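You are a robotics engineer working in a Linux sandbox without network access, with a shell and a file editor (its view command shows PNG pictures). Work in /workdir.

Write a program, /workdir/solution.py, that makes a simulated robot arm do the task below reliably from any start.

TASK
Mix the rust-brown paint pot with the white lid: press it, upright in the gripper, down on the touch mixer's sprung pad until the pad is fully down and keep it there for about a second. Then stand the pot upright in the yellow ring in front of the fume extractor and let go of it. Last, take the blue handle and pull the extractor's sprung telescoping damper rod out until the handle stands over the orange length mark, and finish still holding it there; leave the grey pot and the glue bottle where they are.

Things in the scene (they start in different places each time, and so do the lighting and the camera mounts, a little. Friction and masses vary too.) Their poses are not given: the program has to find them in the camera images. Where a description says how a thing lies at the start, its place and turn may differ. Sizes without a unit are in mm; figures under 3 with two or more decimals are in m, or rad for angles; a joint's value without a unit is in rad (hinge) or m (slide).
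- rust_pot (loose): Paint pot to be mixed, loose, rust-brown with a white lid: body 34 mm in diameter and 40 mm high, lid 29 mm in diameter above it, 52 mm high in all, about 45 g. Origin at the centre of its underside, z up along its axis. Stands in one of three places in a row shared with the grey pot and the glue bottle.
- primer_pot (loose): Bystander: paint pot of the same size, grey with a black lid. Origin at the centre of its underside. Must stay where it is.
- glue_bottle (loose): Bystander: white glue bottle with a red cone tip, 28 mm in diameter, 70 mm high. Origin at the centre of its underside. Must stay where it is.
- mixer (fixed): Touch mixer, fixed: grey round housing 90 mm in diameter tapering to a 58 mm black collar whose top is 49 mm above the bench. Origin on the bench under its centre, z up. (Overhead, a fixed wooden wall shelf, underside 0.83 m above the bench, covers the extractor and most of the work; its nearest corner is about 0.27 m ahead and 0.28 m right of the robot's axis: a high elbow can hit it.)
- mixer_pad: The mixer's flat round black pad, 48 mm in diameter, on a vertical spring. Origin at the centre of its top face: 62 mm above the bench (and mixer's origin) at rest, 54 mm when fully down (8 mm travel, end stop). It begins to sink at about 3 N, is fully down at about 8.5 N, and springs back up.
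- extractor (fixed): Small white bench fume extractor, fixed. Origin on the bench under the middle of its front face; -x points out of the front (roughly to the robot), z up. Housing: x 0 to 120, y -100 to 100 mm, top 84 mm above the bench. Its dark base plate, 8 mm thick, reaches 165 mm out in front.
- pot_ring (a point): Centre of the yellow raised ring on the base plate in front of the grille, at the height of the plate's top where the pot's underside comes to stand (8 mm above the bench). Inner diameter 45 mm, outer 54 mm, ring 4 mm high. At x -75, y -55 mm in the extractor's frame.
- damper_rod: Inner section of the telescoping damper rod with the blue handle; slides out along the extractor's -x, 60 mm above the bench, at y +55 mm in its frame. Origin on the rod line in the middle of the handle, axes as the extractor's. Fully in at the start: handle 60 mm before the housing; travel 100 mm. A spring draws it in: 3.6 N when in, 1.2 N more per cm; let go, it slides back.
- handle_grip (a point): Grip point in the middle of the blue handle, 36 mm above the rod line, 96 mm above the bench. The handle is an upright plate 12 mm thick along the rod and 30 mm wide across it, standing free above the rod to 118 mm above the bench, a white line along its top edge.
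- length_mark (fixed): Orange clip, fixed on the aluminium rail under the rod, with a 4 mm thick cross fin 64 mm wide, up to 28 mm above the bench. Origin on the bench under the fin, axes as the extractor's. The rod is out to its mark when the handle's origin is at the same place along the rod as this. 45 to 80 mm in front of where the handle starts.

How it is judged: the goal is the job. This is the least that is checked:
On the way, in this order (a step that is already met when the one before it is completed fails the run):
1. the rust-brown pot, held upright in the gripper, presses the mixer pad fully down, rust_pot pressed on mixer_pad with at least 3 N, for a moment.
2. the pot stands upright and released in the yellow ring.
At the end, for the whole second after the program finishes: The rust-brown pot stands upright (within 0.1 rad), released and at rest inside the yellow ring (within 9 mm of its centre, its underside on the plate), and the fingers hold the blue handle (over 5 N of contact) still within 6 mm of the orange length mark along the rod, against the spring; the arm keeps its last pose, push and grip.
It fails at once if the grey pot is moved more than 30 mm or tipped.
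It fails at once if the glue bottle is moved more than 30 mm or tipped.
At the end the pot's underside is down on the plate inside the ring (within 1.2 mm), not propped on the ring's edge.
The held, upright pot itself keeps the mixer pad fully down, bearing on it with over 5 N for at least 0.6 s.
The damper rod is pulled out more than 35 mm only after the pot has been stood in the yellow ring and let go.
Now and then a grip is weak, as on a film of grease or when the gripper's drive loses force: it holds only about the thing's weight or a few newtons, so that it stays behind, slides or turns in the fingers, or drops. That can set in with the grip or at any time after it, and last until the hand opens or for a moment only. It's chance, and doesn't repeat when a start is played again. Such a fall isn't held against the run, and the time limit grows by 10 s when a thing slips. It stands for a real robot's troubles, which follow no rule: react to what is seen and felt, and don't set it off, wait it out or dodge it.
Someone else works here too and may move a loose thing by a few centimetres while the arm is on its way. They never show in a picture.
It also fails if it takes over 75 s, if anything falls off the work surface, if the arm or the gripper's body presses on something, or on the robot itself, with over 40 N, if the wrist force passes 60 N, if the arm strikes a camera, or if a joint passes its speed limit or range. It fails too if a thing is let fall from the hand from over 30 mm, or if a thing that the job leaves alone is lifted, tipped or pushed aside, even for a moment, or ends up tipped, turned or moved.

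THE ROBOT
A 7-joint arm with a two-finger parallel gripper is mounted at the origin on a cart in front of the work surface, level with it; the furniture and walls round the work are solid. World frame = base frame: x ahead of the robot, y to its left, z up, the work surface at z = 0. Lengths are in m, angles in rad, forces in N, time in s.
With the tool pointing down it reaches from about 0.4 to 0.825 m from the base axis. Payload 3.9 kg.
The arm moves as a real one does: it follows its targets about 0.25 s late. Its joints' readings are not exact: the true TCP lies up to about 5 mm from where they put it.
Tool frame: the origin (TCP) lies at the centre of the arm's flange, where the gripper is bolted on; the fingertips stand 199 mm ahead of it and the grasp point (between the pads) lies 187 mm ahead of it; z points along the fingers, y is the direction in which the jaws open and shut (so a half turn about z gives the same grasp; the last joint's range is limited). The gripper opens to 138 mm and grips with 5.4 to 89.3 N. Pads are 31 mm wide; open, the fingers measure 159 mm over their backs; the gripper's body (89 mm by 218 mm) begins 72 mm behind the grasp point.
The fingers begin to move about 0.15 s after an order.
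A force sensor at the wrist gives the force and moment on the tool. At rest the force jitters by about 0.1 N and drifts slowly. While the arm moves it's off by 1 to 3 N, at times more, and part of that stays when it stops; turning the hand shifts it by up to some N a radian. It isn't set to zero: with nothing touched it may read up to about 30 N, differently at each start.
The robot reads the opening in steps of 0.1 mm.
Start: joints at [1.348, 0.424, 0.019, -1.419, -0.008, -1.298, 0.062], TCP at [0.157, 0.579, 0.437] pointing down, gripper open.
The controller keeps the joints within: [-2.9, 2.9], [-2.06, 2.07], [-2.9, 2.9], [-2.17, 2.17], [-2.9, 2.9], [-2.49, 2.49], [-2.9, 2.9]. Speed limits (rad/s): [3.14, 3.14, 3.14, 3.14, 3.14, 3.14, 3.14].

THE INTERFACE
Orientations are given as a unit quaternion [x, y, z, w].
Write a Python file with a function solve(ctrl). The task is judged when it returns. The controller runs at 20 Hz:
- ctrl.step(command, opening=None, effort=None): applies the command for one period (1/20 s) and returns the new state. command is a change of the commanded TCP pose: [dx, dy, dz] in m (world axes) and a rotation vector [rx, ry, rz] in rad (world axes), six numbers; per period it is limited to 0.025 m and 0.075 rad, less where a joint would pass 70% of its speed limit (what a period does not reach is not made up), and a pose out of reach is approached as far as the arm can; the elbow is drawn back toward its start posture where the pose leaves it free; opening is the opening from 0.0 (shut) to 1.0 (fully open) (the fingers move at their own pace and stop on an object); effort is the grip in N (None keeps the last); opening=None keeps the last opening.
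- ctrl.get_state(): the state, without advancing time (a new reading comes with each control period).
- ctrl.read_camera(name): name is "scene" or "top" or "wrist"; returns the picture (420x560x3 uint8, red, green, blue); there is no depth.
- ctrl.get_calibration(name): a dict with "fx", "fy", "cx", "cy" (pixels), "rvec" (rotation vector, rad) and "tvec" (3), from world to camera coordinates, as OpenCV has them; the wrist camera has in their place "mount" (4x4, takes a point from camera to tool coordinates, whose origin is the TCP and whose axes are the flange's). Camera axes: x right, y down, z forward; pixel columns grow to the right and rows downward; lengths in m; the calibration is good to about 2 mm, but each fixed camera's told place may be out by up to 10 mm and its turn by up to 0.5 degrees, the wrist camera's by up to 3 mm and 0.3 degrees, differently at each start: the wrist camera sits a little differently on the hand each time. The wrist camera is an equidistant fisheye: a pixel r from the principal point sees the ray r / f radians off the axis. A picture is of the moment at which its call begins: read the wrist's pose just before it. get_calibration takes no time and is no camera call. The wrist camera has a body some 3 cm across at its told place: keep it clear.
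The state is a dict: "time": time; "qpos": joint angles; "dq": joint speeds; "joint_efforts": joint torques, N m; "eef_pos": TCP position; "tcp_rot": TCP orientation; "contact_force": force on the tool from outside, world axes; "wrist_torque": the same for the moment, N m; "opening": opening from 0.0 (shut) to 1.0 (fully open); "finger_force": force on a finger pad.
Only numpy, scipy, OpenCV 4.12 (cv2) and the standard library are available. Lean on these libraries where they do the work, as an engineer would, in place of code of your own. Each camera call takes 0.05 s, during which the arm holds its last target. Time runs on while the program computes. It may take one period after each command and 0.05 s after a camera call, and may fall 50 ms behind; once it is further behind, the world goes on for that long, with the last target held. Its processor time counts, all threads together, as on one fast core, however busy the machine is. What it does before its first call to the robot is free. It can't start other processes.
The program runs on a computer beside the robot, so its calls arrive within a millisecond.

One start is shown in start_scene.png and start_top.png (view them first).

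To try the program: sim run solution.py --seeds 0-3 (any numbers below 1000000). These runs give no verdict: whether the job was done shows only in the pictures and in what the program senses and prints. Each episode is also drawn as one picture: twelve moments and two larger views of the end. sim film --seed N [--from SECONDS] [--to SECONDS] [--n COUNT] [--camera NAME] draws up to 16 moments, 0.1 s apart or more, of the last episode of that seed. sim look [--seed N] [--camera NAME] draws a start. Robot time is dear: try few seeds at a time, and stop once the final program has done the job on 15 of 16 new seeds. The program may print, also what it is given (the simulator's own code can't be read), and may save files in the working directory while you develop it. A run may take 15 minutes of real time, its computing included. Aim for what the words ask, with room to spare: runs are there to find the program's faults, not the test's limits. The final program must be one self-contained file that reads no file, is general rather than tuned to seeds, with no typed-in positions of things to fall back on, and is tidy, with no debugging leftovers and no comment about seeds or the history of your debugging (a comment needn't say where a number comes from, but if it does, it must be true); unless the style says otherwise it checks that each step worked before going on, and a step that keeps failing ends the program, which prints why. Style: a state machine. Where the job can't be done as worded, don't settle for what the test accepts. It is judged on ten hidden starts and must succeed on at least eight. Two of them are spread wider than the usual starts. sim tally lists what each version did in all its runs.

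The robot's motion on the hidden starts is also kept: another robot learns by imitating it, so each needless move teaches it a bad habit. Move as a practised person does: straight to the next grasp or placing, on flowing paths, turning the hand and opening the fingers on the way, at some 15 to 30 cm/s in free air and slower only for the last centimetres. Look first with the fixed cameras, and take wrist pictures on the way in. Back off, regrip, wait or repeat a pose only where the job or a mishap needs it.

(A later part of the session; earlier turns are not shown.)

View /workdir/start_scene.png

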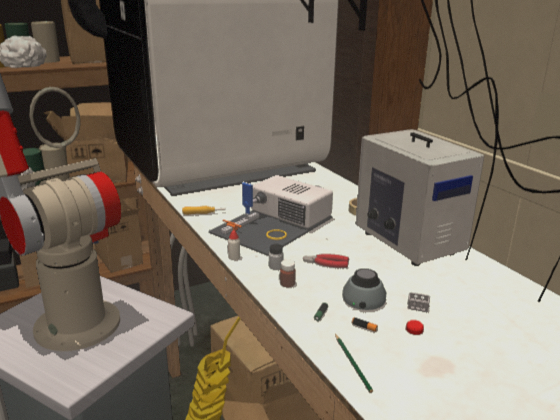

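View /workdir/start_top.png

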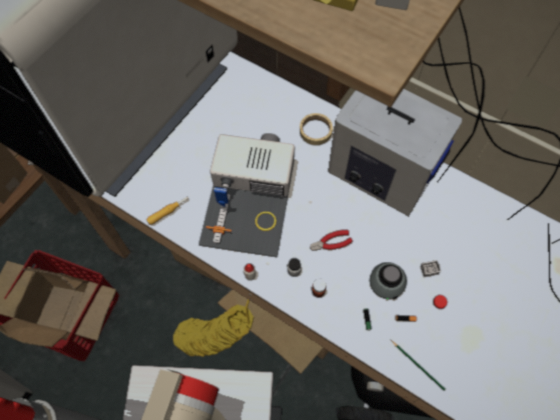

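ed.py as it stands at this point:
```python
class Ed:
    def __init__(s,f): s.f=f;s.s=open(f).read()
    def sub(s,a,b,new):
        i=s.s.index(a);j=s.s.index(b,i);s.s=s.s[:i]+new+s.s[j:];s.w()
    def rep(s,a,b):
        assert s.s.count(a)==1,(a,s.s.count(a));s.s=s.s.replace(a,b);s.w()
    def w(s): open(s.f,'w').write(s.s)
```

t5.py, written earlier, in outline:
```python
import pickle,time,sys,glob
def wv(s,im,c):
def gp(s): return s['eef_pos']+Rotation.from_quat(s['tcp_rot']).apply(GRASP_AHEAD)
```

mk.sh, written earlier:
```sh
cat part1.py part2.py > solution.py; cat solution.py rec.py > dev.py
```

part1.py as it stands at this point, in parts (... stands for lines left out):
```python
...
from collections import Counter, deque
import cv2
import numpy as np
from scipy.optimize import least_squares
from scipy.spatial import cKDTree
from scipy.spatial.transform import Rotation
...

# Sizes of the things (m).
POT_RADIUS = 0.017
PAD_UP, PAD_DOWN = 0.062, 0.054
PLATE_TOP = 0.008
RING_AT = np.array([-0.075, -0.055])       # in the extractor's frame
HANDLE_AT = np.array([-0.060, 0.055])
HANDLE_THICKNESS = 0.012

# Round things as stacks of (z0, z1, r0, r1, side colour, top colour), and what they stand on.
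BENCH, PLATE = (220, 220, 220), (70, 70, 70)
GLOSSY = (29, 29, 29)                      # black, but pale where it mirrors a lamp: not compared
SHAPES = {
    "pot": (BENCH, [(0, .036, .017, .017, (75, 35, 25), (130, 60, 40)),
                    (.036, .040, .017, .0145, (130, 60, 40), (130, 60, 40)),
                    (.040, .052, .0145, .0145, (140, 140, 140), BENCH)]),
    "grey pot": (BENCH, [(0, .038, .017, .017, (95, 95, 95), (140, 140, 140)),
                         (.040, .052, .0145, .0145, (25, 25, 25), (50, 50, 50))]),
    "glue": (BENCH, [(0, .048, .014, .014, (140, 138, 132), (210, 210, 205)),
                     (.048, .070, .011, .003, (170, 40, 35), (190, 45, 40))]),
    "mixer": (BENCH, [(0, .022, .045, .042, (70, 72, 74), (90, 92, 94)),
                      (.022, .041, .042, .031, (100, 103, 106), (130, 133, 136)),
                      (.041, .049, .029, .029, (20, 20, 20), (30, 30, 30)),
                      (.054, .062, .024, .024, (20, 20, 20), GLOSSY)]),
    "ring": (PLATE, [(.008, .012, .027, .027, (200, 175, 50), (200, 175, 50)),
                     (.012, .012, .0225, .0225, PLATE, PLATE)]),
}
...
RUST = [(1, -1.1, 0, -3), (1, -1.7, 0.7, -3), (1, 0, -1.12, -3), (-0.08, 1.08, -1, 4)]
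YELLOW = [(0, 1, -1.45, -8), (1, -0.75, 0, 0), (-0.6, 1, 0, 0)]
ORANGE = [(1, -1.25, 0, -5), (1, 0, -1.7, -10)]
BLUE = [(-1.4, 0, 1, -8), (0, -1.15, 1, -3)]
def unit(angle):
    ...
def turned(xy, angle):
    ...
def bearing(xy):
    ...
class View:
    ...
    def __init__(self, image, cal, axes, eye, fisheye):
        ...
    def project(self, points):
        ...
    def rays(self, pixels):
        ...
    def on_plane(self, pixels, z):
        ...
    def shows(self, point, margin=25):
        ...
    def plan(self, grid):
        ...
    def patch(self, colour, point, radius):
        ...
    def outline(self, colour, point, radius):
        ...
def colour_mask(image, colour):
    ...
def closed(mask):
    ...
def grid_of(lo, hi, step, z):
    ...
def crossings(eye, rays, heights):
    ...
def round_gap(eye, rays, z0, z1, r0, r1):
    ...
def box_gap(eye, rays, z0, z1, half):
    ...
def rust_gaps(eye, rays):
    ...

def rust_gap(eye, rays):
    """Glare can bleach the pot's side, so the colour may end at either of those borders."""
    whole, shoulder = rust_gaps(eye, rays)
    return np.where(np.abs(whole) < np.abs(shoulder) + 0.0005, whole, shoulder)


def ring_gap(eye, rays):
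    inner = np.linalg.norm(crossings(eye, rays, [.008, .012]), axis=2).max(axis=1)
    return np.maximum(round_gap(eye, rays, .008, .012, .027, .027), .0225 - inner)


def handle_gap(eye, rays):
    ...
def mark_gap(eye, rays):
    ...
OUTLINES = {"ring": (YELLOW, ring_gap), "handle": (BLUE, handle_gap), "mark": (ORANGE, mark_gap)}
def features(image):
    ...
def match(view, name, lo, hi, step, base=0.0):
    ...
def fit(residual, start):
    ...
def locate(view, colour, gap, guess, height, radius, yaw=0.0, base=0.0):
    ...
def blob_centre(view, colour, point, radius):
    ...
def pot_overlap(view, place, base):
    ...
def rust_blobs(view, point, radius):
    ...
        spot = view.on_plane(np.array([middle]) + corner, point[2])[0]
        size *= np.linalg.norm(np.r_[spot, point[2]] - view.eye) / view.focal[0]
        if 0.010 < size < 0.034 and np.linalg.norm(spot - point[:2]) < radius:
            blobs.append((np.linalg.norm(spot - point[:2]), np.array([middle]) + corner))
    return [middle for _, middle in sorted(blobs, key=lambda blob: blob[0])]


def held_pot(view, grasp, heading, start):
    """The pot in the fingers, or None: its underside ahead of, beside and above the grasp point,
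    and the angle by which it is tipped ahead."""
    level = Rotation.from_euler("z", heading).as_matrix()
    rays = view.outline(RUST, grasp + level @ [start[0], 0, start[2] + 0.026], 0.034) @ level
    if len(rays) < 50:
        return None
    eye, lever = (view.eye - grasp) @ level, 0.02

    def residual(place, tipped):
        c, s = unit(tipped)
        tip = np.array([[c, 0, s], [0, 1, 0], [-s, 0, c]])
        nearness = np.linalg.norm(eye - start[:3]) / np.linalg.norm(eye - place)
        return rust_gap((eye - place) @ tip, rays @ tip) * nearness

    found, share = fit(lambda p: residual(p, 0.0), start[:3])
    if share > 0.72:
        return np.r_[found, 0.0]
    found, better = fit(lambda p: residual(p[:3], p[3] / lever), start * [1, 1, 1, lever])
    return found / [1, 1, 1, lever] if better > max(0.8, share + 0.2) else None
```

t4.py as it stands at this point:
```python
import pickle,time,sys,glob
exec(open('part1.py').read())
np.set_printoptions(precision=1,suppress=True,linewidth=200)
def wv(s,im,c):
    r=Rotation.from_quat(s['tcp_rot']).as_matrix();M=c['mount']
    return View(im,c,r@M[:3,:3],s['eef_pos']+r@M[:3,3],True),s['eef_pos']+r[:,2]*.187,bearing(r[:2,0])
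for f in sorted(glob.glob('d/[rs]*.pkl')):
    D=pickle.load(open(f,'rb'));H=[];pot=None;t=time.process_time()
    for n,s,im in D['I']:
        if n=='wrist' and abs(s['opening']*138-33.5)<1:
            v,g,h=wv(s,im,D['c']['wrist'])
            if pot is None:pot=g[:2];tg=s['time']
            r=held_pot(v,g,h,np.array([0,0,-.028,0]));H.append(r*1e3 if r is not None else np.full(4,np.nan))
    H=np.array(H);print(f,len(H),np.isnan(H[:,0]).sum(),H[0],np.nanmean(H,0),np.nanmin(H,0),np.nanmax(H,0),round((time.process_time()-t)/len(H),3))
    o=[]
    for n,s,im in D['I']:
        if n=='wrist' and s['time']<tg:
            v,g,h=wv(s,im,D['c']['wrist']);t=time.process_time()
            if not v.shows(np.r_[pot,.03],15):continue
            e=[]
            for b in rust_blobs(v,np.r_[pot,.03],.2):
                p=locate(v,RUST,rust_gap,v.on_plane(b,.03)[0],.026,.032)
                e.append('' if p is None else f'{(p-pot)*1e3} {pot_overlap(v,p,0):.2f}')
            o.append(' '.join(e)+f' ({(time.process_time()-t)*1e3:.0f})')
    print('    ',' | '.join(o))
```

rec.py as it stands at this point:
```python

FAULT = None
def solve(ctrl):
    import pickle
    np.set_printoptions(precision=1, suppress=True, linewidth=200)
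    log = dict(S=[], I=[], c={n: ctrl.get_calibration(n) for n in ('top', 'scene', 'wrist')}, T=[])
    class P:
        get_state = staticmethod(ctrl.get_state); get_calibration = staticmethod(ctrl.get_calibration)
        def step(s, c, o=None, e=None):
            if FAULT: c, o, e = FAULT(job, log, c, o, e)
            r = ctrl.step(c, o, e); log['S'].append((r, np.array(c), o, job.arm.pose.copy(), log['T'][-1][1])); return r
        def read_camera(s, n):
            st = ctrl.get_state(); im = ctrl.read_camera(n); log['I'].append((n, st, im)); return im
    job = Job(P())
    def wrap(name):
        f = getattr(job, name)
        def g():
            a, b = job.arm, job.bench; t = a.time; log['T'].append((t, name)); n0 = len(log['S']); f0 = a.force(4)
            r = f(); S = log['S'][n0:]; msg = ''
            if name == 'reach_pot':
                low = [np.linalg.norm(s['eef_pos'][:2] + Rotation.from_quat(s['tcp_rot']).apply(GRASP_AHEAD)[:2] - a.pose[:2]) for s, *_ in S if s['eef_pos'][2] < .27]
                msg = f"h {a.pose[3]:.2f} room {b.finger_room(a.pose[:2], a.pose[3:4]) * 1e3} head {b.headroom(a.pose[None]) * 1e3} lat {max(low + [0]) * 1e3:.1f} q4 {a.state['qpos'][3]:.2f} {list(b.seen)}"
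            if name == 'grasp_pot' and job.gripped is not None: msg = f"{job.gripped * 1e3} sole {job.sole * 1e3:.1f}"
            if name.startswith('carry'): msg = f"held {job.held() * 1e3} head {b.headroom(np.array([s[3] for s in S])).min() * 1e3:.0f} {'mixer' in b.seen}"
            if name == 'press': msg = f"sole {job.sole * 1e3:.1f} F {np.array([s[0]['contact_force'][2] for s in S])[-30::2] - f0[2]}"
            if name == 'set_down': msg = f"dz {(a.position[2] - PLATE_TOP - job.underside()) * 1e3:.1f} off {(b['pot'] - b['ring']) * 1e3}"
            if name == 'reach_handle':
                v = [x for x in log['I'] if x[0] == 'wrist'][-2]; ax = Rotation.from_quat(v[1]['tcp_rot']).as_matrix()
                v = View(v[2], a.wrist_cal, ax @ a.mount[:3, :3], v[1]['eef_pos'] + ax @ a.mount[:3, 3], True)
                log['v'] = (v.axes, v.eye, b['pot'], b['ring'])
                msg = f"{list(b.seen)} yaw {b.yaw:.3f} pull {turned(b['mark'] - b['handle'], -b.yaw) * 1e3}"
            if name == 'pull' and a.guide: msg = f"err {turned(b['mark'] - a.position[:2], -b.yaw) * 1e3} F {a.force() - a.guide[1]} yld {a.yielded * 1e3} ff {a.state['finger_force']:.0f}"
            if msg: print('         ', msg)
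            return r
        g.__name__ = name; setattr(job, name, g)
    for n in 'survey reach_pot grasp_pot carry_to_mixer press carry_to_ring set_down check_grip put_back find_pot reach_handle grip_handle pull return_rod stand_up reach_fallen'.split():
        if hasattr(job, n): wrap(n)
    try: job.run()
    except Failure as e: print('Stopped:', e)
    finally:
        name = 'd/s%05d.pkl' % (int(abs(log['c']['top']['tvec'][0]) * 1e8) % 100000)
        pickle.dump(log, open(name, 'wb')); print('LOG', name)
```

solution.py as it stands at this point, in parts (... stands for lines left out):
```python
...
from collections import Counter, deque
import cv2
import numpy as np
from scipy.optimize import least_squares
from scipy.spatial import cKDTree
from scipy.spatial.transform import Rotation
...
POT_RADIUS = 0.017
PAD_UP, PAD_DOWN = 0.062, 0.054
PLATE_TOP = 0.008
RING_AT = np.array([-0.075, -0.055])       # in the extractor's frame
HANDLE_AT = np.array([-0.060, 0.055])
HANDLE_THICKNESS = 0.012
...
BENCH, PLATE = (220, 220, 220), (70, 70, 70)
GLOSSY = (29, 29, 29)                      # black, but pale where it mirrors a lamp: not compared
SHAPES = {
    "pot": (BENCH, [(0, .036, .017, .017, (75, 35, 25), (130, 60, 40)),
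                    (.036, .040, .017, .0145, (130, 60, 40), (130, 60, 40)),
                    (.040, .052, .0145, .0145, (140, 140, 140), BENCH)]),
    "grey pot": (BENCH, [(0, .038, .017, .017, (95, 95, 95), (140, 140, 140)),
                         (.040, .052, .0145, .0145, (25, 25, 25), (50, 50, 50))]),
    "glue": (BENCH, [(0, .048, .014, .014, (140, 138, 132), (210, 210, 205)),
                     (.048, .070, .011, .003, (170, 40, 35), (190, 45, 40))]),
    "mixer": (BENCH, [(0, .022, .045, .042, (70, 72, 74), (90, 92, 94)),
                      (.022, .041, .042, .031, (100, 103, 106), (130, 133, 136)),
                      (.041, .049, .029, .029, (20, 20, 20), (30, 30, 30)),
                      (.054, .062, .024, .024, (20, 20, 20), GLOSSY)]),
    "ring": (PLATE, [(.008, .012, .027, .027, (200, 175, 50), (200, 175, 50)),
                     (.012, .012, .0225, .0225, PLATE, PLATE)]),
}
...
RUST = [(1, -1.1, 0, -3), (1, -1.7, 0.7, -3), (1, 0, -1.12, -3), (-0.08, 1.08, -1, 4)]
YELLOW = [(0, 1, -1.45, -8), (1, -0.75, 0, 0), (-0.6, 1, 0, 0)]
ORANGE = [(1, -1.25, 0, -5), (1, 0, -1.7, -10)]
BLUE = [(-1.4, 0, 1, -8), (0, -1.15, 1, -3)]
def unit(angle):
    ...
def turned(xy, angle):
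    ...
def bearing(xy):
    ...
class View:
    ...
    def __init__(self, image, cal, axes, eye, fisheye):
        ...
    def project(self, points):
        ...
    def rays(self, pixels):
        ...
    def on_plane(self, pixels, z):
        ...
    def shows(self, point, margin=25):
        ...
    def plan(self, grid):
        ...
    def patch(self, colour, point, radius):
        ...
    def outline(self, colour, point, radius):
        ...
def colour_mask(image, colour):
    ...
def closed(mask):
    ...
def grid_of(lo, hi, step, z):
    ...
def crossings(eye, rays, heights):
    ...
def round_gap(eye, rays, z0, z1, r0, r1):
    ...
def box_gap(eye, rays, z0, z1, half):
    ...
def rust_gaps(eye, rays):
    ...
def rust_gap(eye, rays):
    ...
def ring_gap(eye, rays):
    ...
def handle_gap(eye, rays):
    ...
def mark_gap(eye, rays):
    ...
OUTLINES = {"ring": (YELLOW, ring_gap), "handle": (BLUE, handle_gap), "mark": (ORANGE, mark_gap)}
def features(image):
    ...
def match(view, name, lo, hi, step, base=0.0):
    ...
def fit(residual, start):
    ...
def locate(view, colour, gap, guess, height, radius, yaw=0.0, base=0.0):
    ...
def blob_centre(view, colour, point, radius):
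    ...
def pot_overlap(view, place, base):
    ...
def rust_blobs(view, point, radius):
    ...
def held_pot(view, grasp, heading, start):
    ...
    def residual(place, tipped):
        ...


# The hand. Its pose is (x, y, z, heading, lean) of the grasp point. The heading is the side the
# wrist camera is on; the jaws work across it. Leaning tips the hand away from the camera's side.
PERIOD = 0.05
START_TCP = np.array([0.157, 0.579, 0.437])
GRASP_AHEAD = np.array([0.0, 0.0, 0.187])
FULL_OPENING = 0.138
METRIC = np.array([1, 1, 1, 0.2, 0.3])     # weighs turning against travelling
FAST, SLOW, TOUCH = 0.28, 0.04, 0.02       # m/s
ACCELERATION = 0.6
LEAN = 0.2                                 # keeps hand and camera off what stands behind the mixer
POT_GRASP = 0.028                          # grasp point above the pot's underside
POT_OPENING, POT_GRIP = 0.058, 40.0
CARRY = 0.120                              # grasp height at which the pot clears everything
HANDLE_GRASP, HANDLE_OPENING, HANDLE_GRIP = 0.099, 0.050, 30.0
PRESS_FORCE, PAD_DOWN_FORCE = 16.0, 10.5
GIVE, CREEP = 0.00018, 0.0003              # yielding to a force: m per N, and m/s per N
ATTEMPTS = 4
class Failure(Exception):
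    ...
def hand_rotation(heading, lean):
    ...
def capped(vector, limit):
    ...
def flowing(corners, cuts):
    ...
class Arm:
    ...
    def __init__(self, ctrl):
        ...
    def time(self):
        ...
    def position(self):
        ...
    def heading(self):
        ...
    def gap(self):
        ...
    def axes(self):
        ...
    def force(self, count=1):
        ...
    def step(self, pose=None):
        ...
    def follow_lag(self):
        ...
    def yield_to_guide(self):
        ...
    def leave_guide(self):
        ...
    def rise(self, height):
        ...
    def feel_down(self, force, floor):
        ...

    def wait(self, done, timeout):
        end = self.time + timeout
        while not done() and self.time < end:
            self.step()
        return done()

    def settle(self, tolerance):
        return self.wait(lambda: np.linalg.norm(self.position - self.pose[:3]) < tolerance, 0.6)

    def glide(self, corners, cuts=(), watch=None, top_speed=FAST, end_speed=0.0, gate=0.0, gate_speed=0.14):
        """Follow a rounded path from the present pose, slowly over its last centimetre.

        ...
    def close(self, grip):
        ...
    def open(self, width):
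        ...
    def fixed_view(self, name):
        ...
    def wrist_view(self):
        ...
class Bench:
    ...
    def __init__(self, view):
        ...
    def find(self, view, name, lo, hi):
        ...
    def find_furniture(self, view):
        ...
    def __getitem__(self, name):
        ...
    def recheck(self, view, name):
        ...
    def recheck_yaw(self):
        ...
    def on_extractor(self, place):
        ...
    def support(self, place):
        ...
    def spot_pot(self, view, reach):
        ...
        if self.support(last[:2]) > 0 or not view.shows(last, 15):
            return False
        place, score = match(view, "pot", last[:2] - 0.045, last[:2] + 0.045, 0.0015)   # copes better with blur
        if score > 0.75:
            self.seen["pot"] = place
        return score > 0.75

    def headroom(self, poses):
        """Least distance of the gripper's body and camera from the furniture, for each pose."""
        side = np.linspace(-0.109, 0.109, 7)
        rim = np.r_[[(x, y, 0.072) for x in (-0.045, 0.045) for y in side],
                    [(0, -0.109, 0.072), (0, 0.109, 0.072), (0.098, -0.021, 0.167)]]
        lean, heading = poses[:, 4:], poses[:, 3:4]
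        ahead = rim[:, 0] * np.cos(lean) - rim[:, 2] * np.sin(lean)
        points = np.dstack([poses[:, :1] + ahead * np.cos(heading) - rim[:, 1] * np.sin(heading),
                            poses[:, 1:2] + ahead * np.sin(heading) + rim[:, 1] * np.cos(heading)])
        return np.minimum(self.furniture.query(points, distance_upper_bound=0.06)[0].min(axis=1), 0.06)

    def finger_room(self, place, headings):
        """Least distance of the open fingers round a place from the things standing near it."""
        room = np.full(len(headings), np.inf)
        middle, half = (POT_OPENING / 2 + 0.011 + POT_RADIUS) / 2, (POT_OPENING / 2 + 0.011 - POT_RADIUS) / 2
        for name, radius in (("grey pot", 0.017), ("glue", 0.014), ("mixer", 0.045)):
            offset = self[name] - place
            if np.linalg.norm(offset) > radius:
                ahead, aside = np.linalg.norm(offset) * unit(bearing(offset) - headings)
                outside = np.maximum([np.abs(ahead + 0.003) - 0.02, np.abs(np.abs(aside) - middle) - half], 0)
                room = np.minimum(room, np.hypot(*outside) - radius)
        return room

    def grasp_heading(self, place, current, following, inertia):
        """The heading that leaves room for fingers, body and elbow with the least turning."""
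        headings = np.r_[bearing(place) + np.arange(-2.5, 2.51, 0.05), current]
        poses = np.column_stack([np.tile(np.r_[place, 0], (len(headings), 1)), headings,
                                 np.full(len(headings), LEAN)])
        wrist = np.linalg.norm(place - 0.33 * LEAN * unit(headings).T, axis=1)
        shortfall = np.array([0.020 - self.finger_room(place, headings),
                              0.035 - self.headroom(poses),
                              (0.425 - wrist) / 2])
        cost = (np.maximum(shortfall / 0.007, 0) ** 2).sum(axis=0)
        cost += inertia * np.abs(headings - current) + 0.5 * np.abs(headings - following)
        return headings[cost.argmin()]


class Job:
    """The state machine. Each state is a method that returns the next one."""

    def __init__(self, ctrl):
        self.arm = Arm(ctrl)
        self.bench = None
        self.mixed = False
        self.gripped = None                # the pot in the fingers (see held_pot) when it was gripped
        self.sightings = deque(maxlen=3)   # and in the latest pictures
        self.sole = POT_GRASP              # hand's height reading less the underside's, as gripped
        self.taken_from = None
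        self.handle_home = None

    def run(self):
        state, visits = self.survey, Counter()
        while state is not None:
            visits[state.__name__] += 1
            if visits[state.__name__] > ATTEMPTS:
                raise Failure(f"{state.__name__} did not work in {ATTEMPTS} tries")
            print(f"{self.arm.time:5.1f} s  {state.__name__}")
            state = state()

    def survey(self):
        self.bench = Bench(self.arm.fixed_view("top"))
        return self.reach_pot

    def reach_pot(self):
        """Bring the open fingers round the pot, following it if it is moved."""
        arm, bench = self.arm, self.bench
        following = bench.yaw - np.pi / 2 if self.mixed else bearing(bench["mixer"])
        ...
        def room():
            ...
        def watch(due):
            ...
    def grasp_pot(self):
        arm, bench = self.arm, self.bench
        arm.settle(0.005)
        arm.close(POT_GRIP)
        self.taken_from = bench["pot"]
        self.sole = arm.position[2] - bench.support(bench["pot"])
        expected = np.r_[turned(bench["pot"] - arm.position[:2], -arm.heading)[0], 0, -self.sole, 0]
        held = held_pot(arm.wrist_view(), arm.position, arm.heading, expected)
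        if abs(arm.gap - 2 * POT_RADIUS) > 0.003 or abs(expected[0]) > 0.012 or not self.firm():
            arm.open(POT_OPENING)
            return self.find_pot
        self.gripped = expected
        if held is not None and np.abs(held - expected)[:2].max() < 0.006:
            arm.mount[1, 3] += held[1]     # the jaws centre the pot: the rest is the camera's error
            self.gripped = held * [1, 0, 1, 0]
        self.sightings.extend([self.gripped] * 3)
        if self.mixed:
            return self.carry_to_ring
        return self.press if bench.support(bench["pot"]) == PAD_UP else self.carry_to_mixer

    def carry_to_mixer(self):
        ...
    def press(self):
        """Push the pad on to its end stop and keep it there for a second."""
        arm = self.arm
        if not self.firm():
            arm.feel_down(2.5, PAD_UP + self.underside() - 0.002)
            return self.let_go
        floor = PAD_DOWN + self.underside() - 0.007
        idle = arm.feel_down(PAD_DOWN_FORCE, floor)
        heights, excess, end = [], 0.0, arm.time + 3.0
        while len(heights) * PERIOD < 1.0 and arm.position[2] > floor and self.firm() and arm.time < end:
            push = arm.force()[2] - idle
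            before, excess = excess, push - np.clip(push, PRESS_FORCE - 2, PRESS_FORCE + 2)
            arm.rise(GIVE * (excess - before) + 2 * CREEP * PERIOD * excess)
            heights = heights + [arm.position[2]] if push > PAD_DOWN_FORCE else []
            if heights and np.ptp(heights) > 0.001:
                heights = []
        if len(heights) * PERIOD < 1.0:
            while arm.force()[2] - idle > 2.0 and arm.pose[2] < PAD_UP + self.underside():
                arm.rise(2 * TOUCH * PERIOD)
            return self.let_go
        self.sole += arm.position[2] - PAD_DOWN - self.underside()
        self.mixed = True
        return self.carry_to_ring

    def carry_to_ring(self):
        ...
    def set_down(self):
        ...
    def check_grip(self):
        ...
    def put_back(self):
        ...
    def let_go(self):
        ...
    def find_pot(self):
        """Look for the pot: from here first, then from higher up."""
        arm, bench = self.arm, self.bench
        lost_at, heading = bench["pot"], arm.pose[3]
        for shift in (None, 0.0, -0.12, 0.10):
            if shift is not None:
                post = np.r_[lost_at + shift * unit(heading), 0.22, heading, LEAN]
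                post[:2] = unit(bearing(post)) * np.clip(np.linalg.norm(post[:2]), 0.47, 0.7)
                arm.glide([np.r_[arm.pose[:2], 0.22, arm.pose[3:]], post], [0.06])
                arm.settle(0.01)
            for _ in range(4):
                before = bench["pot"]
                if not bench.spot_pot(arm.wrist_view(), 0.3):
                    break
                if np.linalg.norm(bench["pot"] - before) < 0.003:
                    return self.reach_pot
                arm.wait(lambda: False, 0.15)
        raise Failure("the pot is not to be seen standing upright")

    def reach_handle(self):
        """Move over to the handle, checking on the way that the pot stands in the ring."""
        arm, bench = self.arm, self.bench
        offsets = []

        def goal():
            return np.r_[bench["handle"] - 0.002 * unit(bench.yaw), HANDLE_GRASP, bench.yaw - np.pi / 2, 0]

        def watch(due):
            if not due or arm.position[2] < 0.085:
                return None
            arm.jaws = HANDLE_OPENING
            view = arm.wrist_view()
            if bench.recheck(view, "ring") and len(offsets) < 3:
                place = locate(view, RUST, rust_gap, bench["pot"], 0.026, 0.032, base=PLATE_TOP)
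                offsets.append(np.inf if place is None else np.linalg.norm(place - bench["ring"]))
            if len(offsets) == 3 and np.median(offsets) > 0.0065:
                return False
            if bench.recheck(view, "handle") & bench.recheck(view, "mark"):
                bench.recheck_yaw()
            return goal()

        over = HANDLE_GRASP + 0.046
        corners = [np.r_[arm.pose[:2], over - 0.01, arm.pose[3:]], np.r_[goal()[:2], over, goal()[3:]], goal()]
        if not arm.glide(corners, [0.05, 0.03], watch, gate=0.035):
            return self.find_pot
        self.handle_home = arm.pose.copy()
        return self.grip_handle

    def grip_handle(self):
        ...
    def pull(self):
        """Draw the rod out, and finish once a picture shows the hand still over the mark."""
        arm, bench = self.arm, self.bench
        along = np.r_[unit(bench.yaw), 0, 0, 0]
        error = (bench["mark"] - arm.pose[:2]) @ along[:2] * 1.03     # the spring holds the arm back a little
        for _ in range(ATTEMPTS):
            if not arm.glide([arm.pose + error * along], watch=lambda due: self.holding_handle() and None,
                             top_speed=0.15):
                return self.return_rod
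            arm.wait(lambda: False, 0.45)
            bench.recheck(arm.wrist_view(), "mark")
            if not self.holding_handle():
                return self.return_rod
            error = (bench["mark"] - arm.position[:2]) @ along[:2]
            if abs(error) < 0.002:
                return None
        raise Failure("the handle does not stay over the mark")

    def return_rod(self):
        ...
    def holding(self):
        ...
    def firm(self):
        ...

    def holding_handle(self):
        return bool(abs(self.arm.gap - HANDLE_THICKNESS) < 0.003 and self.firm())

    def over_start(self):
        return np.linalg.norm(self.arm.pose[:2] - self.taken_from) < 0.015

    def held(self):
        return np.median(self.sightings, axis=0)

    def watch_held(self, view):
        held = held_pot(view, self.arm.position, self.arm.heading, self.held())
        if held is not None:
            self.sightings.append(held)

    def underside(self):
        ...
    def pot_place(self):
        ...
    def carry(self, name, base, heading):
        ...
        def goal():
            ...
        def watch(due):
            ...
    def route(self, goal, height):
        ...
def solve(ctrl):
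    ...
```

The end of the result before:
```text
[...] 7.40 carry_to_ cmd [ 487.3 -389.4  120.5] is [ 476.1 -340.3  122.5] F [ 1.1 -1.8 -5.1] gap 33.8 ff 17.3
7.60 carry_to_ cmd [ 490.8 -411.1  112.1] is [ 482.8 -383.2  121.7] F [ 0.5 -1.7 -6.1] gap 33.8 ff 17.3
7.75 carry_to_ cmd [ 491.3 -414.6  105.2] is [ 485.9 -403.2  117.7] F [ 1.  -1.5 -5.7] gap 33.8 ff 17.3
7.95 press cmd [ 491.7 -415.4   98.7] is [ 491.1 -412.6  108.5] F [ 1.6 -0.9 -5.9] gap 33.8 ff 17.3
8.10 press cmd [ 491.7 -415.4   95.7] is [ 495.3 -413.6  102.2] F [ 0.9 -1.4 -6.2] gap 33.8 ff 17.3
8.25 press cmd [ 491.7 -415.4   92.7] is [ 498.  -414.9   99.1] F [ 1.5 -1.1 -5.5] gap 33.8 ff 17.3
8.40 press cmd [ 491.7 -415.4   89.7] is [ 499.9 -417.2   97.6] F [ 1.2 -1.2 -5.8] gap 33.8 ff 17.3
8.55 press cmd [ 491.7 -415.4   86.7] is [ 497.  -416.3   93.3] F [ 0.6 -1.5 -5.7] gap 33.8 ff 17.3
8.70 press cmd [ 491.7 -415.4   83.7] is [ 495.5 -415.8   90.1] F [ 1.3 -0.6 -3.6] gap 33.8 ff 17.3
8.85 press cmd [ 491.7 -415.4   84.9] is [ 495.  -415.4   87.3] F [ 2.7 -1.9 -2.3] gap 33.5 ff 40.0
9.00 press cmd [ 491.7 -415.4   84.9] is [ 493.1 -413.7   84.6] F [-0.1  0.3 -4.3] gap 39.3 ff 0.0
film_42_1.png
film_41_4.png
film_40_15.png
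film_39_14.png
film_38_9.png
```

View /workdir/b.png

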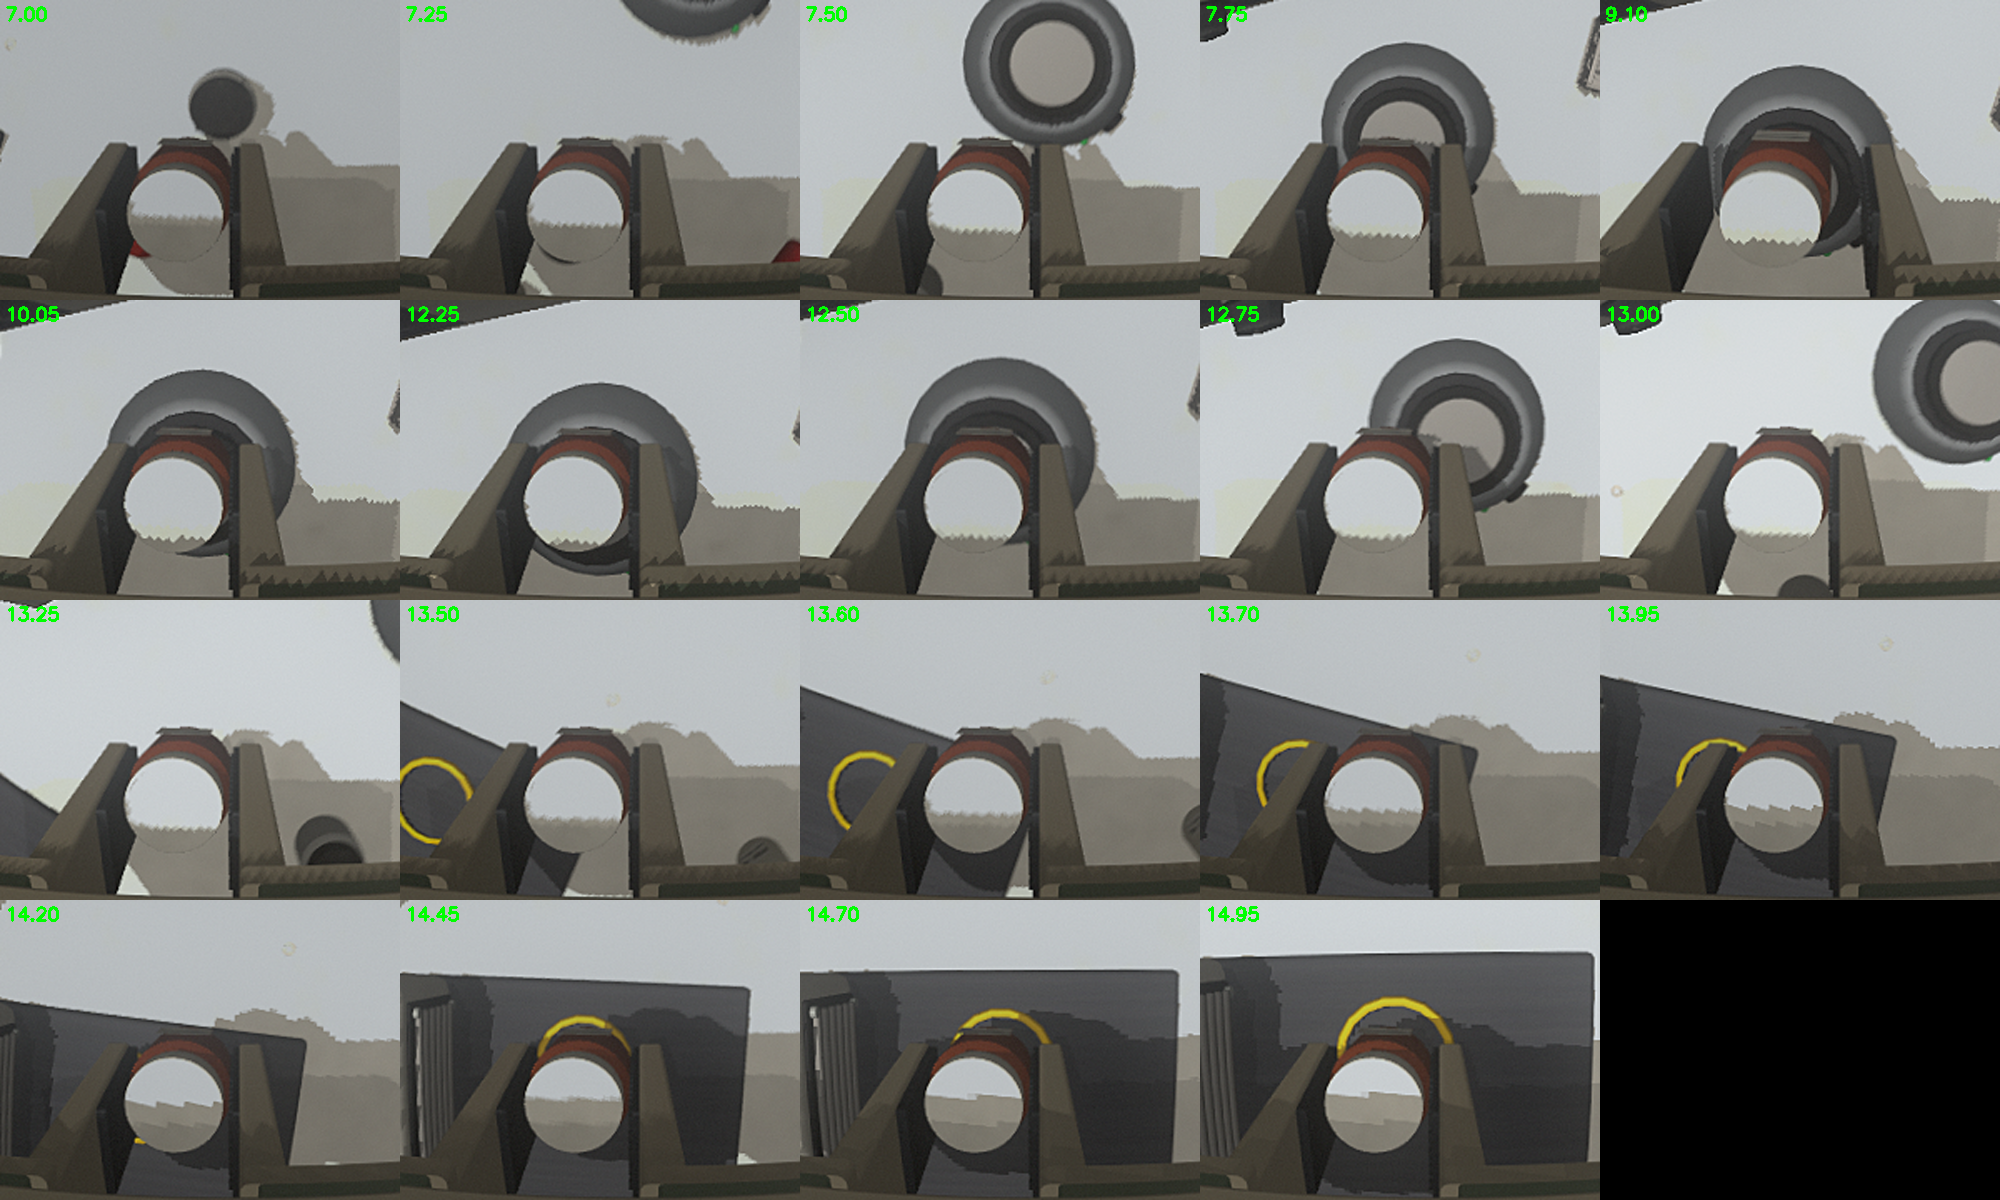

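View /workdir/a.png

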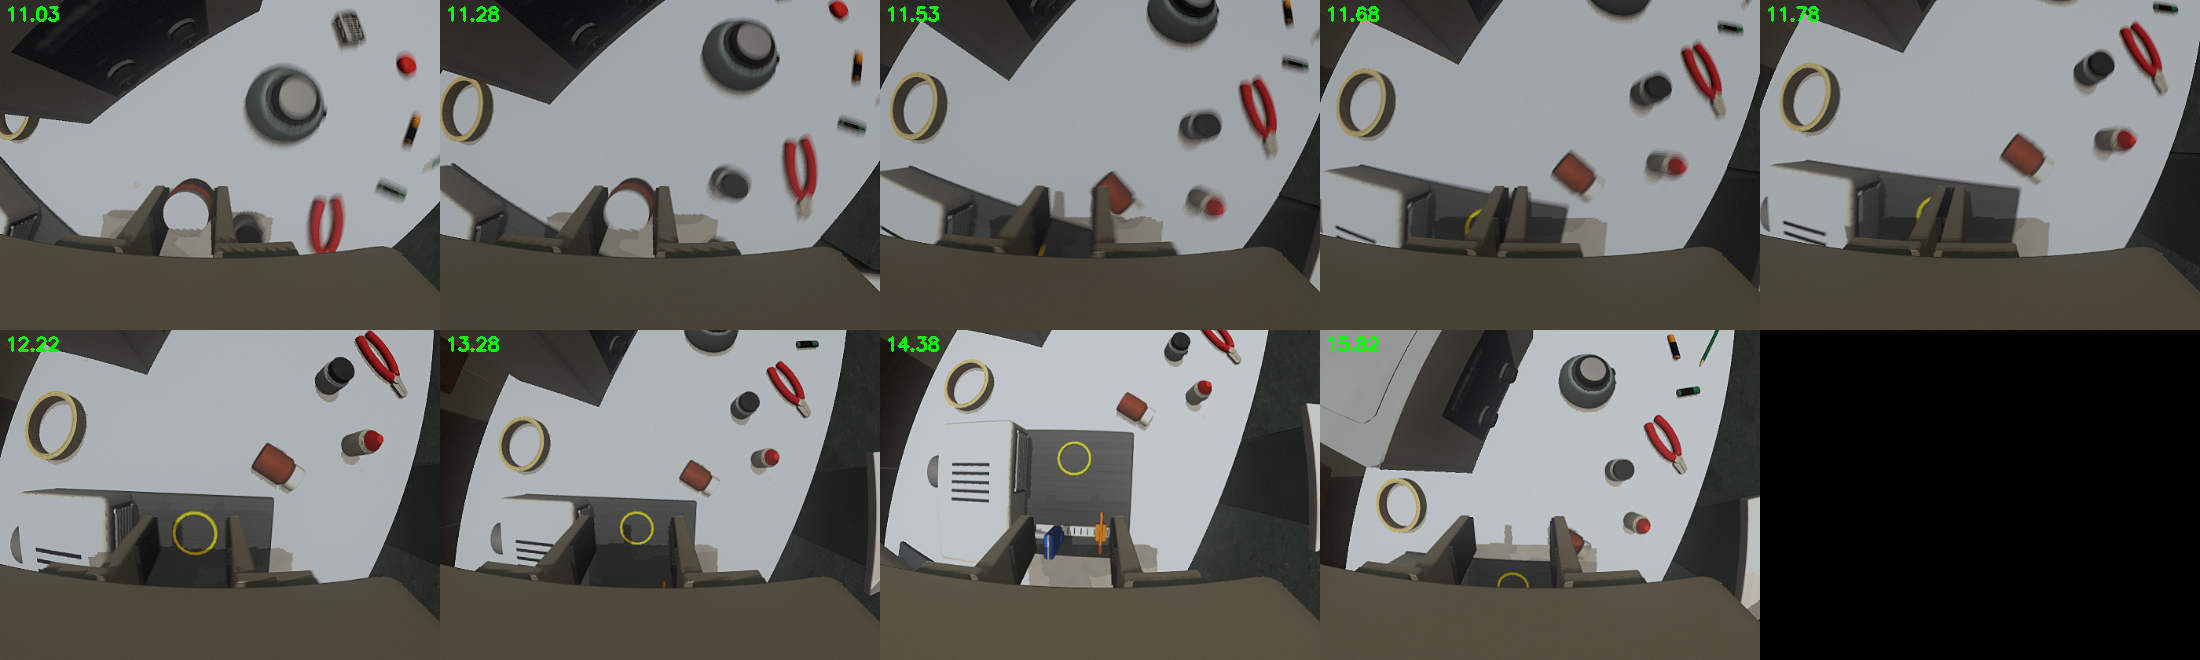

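```bash
cd /workdir; cp d/s88532.pkl d/lying1.pkl; python3 - <<'E'
from ed import Ed
e=Ed('part1.py')
e.sub("def held_pot","    level = ",'''def held_pot(view, grasp, heading, start, free):
    """The pot in the fingers, or None: its underside ahead of, beside and above the grasp point,
    and the angle by which it is tipped ahead. One picture cannot tell "ahead" from "above" well,
    so only the coordinates listed as free are fitted, unless the pot is plainly tipped."""
''')
e.sub("    found, share = fit(lambda p: residual(p, 0.0)","    found, better",'''    choice = np.eye(3)[free]
    shift, share = fit(lambda p: residual(start[:3] + p @ choice, 0.0), np.full(len(free), 1e-3))
    if share > 0.65:
        return np.r_[start[:3] + shift @ choice, 0.0]
''')
e.rep("def ring_gap",'''def lying_gap(eye, rays):
    """The same for the pot's body lying along x, its middle over the origin and its lid toward +x."""
    eye = eye - [0, 0, POT_RADIUS]
    depths = -(rays @ eye)[:, None] + np.linspace(-0.03, 0.03, 31)
    x, y, z = np.moveaxis(eye + depths[..., None] * rays[:, None], 2, 0)
    radius = np.interp(x, [0.015, 0.020], [POT_RADIUS, 0.0135])
    return np.maximum(np.hypot(y, z) - radius, np.abs(x) - 0.020).min(axis=1)


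def ring_gap''')
e.rep("def held_pot",'''def lying_pot(view, guess, base):
    """Middle of the body and bearing of the lid of a pot on its side, or None."""
    rays, lever = view.outline(RUST, np.r_[guess, base + POT_RADIUS], 0.036), 0.02
    if len(rays) < 50:
        return None

    def residual(p):
        back = Rotation.from_euler("z", -p[2] / lever).as_matrix()
        return lying_gap(back @ (view.eye - np.r_[p[:2], base]), rays @ back.T)

    def misfit(p):
        return np.minimum(np.abs(residual(p)), 0.0015).mean()

    roughly = min((np.r_[guess, angle * lever] for angle in np.arange(0, np.pi / 2, 0.15)), key=misfit)
    fits = [fit(residual, roughly + [0, 0, quarter * np.pi / 2 * lever]) for quarter in range(4)]
    best, share = min(fits, key=lambda result: misfit(result[0]))
    return best / [1, 1, lever] if share > 0.75 else None


def held_pot''')
e=Ed('part2.py')
e.rep("arm.heading, expected)","arm.heading, expected, [0, 1])")
e.rep("self.arm.heading, self.held())","self.arm.heading, self.held(), [1, 2])")
e.rep('''        self.mixed = True
        return self.carry_to_ring''','''        self.gripped[2] = -self.sole
        held = held_pot(arm.wrist_view(), arm.position, arm.heading, self.gripped, [0, 1])
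        if held is not None and abs(held[3]) > 0.08:
            return self.put_back
        self.note_grip(self.gripped if held is None else held)
        self.mixed = True
        return self.carry_to_ring''')
e.sub("        self.gripped = expected\n","        if self.mixed:\n",'''        if held is None or np.abs(held - expected)[:2].max() > 0.006:
            held = expected
        arm.mount[1, 3] += held[1]         # the jaws centre the pot: the rest is the camera's error
        self.note_grip(held)
''')
e.rep("    def held(self):",'''    def note_grip(self, held):
        self.gripped = held * [1, 0, 1, 0]
        self.sightings.extend([self.gripped.copy()] * 3)

    def held(self):''')
e.rep('''        if held is not None and abs(held[3]) > 0.08:
            return self.put_back
''','''        if held is not None and abs(held[3]) > 0.08:
            self.sightings.extend([held] * 3)
            return self.put_back
''')
# clearance in three dimensions
e.sub("    def headroom","    def finger_room",'''    def headroom(self, poses):
        """Room round the gripper's body and the camera, for each pose.

        Things of known size count as 2 cm further off than furniture, which is only roughly seen.
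        """
        side = np.linspace(-0.109, 0.109, 13)
        rim = np.r_[[(x, y, 0.072) for x in (-0.045, 0.045) for y in side],
                    [(0, -0.109, 0.072), (0, 0.109, 0.072), (0.098, -0.021, 0.167), (-0.05, 0, 0.2)]]
        x, y, z, heading, lean = poses.T[:, :, None]
        ahead = rim[:, 0] * np.cos(lean) - rim[:, 2] * np.sin(lean)
        height = z + rim[:, 0] * np.sin(lean) + rim[:, 2] * np.cos(lean)
        points = np.dstack([x + ahead * np.cos(heading) - rim[:, 1] * np.sin(heading),
                            y + ahead * np.sin(heading) + rim[:, 1] * np.cos(heading)])
        housing = (np.abs(self.on_extractor(points) - [0.06, 0]) - [0.06, 0.1]).max(axis=2)
        room = np.minimum(height, np.maximum(housing, height - 0.084))
        for name, (radius, top) in STANDING.items():
            room = np.minimum(room, np.maximum(np.linalg.norm(points - self[name], axis=2) - radius, height - top))
        furniture = self.furniture.query(points, distance_upper_bound=0.06)[0]
        return np.minimum(furniture, room + 0.02).min(axis=1)

''')
e.rep('''for name, radius in (("grey pot", 0.017), ("glue", 0.014), ("mixer", 0.045)):''','for name, (radius, _) in STANDING.items():')
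e.rep('''        poses = np.column_stack([np.tile(np.r_[place, 0], (len(headings), 1)), headings,
                                 np.full(len(headings), LEAN)])
''','''        poses = np.array([[*place, self.support(place) + POT_GRASP, heading, LEAN] for heading in headings])
''')
e.rep('''        return headings[cost.argmin()]
''','''        return headings[cost.argmin()]

    def ease(self, poses):
        """Margin of steeply leaning poses at one place: clear of things, and easy for the arm."""
        heading, lean = poses[:, 3], poses[:, 4]
        fingers = np.c_[np.sin(lean)[:, None] * unit(heading).T, -np.cos(lean)]
        wrist = poses[:, :2] - WRIST_BEHIND * fingers[:, :2]
        reach = np.linalg.norm(wrist, axis=1)
        hinge = np.cross(np.c_[0.5 * wrist / reach[:, None], np.full(len(poses), -0.87)], fingers)
        bend = np.linalg.norm(hinge, axis=1)                  # sine of the angle between forearm and hand
        twist = (hinge[:, :2] * unit(heading + np.pi / 2).T).sum(axis=1) / bend      # cosine of the last joint
        return np.min([self.headroom(poses) - 0.02, self.finger_room(poses[0, :2], heading),
                       reach - NEAREST_WRIST + 0.015, 0.1 * (bend - 0.1), 0.1 * (twist + 0.85)], axis=0)

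    def righting_poses(self, fallen, spots):
        """Poses to grip a lying pot in, and to stand it on one of the spots by leaning the other way."""
        place, lid = fallen[:2] + 0.009 * unit(fallen[2]), fallen[2]
        plans = []
        for tilt in (0.7, 0.55, 0.4, 0.25):
            for side in (1, -1):
                heading = bearing(place) + bearing(-side * unit(lid - bearing(place)))
                take = np.r_[place, self.support(place) + 0.024, heading, side * tilt]
                for spot in spots:
                    stands = np.array([[*spot, 0.032, bearing(spot) + turn, side * (tilt - RIGHTING)]
                                       for turn in np.arange(-2.8, 2.9, 0.2)])
                    margins = np.minimum(np.minimum(self.ease(stands), self.ease(take[None])), 0.025)
                    merit = margins - 0.002 * np.abs(stands[:, 3] - heading)
                    plans.append((merit.max(), margins[merit.argmax()], take, stands[merit.argmax()]))
        _, margin, take, stand = max(plans, key=lambda plan: plan[0])
        if margin < 0.006:
            raise Failure("the pot has fallen over, and there is no room to stand it up")
        return take, stand
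''')
e.rep('''        wrist = np.linalg.norm(place - 0.33 * LEAN''','''        wrist = np.linalg.norm(place - WRIST_BEHIND * LEAN''')
e.rep("(0.425 - wrist) / 2","(NEAREST_WRIST - wrist) / 2")
e.rep("FULL_OPENING = 0.138\n",'''FULL_OPENING = 0.138
WRIST_BEHIND, NEAREST_WRIST = 0.33, 0.425  # wrist from the grasp point; its least distance from the base
''')
e.rep("POT_GRASP = 0.028 ",'''RIGHTING = 1.4                             # turn after which a fallen pot settles upright when let go
POT_GRASP = 0.028 ''')
e.rep('''    def headroom(self''','''    def spot_fallen(self, view):
        """The pot on its side (see lying_pot), or None."""
        for pixel in rust_blobs(view, np.r_[self["pot"], POT_RADIUS], 0.3)[:4]:
            guess = view.on_plane(pixel, POT_RADIUS)[0]
            fallen = lying_pot(view, guess, min(self.support(guess), PLATE_TOP))
            if fallen is not None:
                self.seen["pot"] = fallen[:2]
                return fallen
        return None

    def headroom(self''')
e.sub("            for _ in range(4):\n                before","    def reach_handle",'''            for _ in range(8):             # until it has stopped rocking or rolling
                before, view = bench["pot"], arm.wrist_view()
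                upright = bench.spot_pot(view, 0.3)
                self.fallen = None if upright else bench.spot_fallen(view)
                if not upright and self.fallen is None:
                    break
                if np.linalg.norm(bench["pot"] - before) < 0.002:
                    return self.reach_pot if upright else self.stand_up
                arm.pause(0.15)
        raise Failure("the pot is not to be seen")

    def stand_up(self):
        """Take the fallen pot with the hand leaning one way, and stand it with the hand leaning the other."""
        arm, bench = self.arm, self.bench
        spots = [spot for spot in (self.fallen[:2], self.home) if bench.support(spot) == 0]
        take, stand = bench.righting_poses(self.fallen, spots)
        arm.jaws = POT_OPENING + 0.006
        arm.glide(*self.route(take, max(arm.pose[2], 0.15)), gate=0.06, gate_speed=0.08)
        arm.settle(0.003)
        arm.close(POT_GRIP)
        if self.holding():
            corners, cuts = self.route(stand + [0, 0, 0.008, 0, 0], 0.15)
            if arm.glide(corners, cuts, lambda due: None if self.holding() else False,
                         end_speed=TOUCH, gate=0.06, gate_speed=0.08):
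                arm.feel_down(3.0, stand[2] - 0.01)
        bench.seen["pot"] = arm.position[:2]
        arm.open(POT_OPENING + 0.006)
        return self.find_pot

''')
e.rep("        self.taken_from = None\n","        self.home = None                   # where the pot was first taken from\n        self.taken_from = None\n        self.fallen = None\n")
e.rep('''        self.taken_from = bench["pot"]
''','''        self.taken_from = bench["pot"]
        self.home = bench["pot"] if self.home is None else self.home
''')
e.rep("    def settle(",'''    def pause(self, seconds):
        self.wait(lambda: False, seconds)

    def settle(''')
e.rep("arm.wait(lambda: False, 0.45)","arm.pause(0.45)")
e.rep("for shift in (None, 0.0, -0.12, 0.10):","for shift in (None, 0.0, -0.12, 0.10):")
e.rep('''                arm.glide([np.r_[arm.pose[:2], 0.22, arm.pose[3:]], post], [0.06])''','''                arm.glide([np.r_[arm.pose[:2], max(arm.pose[2], 0.16), arm.pose[3:]], post], [0.04])''')
e=Ed('part1.py')
e.rep("HANDLE_THICKNESS = 0.012\n",'''HANDLE_THICKNESS = 0.012
STANDING = {"grey pot": (0.017, 0.052), "glue": (0.014, 0.070),      # radius and height
            "mixer": (0.045, 0.062), "handle": (0.016, 0.118)}
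''')
E
sed -i 's/stand_up reach_fallen/stand_up let_go/; s/            if msg: print/            if name == "stand_up": msg = f"{job.fallen*1e3} {a.pose*1e3} q {a.state["qpos"]} is {a.position*1e3}"\n            if msg: print/' rec.py
sh mk.sh; cat > t12.py <<'E'
from t5 import *
import t5
D=pickle.load(open(sys.argv[1],'rb'))
for n,s,im in D['I']:
    if n=='wrist' and s['time']>float(sys.argv[2]):
        v=wv(s,im,D['c']['wrist']);t=time.process_time()
        for b in rust_blobs(v,np.r_[gp(s)[:2],.017],.3):
            g=v.on_plane(b,.017)[0];r=lying_pot(v,g,0)
            if r is not None:
                rays=v.outline(RUST,np.r_[g,.017],.036);o=[]
                for k in range(4):
                    def res(p):
                        back=Rotation.from_euler("z",-p[2]/.02).as_matrix();return lying_gap(back@(v.eye-np.r_[p[:2],0]),rays@back.T)
                    p,sh=fit(res,(r+[0,0,k*np.pi/2])*[1,1,.02]);o.append(round(np.minimum(abs(res(p)),.0015).mean()*1e3,2))
                print(round(s['time'],2),r*[1e3,1e3,57.3],np.array(o)*100,round(time.process_time()-t,2))
E
OMP_NUM_THREADS=1 python3 t12.py d/lying1.pkl 11.4
cat > t4.py <<'E'
from t5 import *
for f in sorted(glob.glob('d/[rs]*.pkl')):
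    D=pickle.load(open(f,'rb'));H=[];ref=None;R_=[]
    for n,s,im in D['I']:
        if n=='wrist' and abs(s['opening']*138-33.5)<1:
            v=wv(s,im,D['c']['wrist']);g=gp(s);h=bearing(Rotation.from_quat(s['tcp_rot']).as_matrix()[:2,0])
            if ref is None: ref=held_pot(v,g,h,np.array([0,0,-.0285,0]),[0,1]);R_.append(ref*1e3 if ref is not None else None);continue
            r=held_pot(v,g,h,ref,[1,2]);H.append('--' if r is None else f'{r[2]*1e3:.0f}'+('T' if r[3] else ''))
        elif n=='wrist' and s['opening']>.3: ref=None
    print(f,*R_,*H)
E
OMP_NUM_THREADS=1 python3 t4.py
```

```text
12.22 [ 534.9 -146.2  140.5] [44. 89. 57. 97.] 0.11
13.28 [ 534.8 -145.8  140.4] [47. 87. 61. 94.] 0.09
14.38 [ 535.2 -145.6  -39.4] [ 52. 104.  52.  97.] 0.12
d/r26752.pkl [ -1.4  -0.6 -28.5   0. ] -30 -30 -30 -30 -30 -30 -30 -30 -29 -30 -30 -29 -29 -30 -30 -- -28 -30 -30 -30 -30 -29
d/r50641.pkl [ -1.2  -0.8 -28.5   0. ] -28 -28 -28 -28 -29 -29 -29 -29 -28 -29 -29 -29 -28 -29 -29 -30 -30
d/r70402.pkl [  2.4  -1.1 -28.5   0. ] -28 -28 -- -- -29 -29 -29 -29 -28 -29 -28 -28 -28 -28 -28 -28 -29 -29 -29
d/r71551.pkl [  4.6  -1.1 -28.5   0. ] -28 -29 -29 -29 -28 -29 -29 -28 -29 -29 -29 -29 -29 -29 -29 -29 -29 -29 -29 -29 -30 -30
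d/r73488.pkl [ -0.9  -0.2 -28.5   0. ] -28 -28 -29 -28 -28 -29 -29 -29 -29 -29 -28 -28 -28 -29 -29 -29
d/r96713.pkl [ -0.4   1.6 -28.5   0. ] -29 -28 -28 -28 -28 -28 -28 -28 -27 -27 -28 -28 -28 -27 -27 -28 -28 -27 -26 -28 -28 -28 -27
d/r98008.pkl [  0.5  -1.1 -28.5   0. ] -29 -29 -29 -29 -28 -29 -28 -28 -29 -30 -30 -29 -29 -29 -29 -29 -29 -29 -29 -29
d/s02518.pkl [  0.1  -2.  -28.5   0. ] [  1.4   0.5 -28.5   0. ] -29 -29 -29 -29 -30 -- -27 -30 -27 -26 -27 -26 -26 -23 -24 -23 -25 -25 -25 -24 -27 -27 -26
d/s02720.pkl [  1.4   0.6 -28.5   0. ] -28 -28 -28 -28 -28 -28 -28 -28 -28 -28 -29 -28 -29 -28 -28 -28 -29 -29 -29 -29
d/s20851.pkl [  1.7  -2.  -28.5   0. ] [ -2.6  -2.1 -28.5   0. ] -28 -39 -29 -29 -29 -29 -29 -29 -29 -29 -28 -29 -29 -29 -28 -29 -29 -29 -29 -29 -30
d/s26752.pkl [ -1.2  -0.5 -28.5   0. ] [ -2.7  -0.7 -28.5   0. ] -30 -30 -30 -30 -29 -30 -30 -30 -30 -29 -30 -29 -30 -30 -- -27 -30 -30 -29 -29 -29
d/s27634.pkl [  1.5  -0.  -28.5   0. ] -29 -29 -29 -29 -29 -28 -30 -30 -30 -29 -30 -29 -30 -29 -29 -29 -29 -30 -29 -30
d/s33131.pkl [  1.8   1.3 -28.5   0. ] -29 -29 -29 -29 -29 -29 -29 -29 -30 -29 -30 -30 -- -30 -30 -29 -29 -30 -29
d/s48264.pkl [  0.9  -1.5 -28.5   0. ] -29 -29 -29 -28 -29 -29 -29 -29 -29 -29 -30 -29 -29 -29 -29 -30
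d/s88532.pkl [  3.2   2.3 -28.5   0. ] -29 -29 -29 -29 -- -27 -29 -29 -29 -28 -29 -29 -29 -30
d/s96713.pkl [  0.5   1.6 -28.5   0. ] -29 -29 -29 -29 -29 -29 -29 -29 -29 -29 -29 -29 -29 -29 -29 -29 -29
d/s98496.pkl [ -2.   -1.  -28.5   0. ] [  1.4  -1.1 -28.5   0. ] -29 -29 -29 -29 -29 -29 -29 -29 -29 -30 -29 -30 -29 -29 -- -29 -29 -29 -29 -29
```

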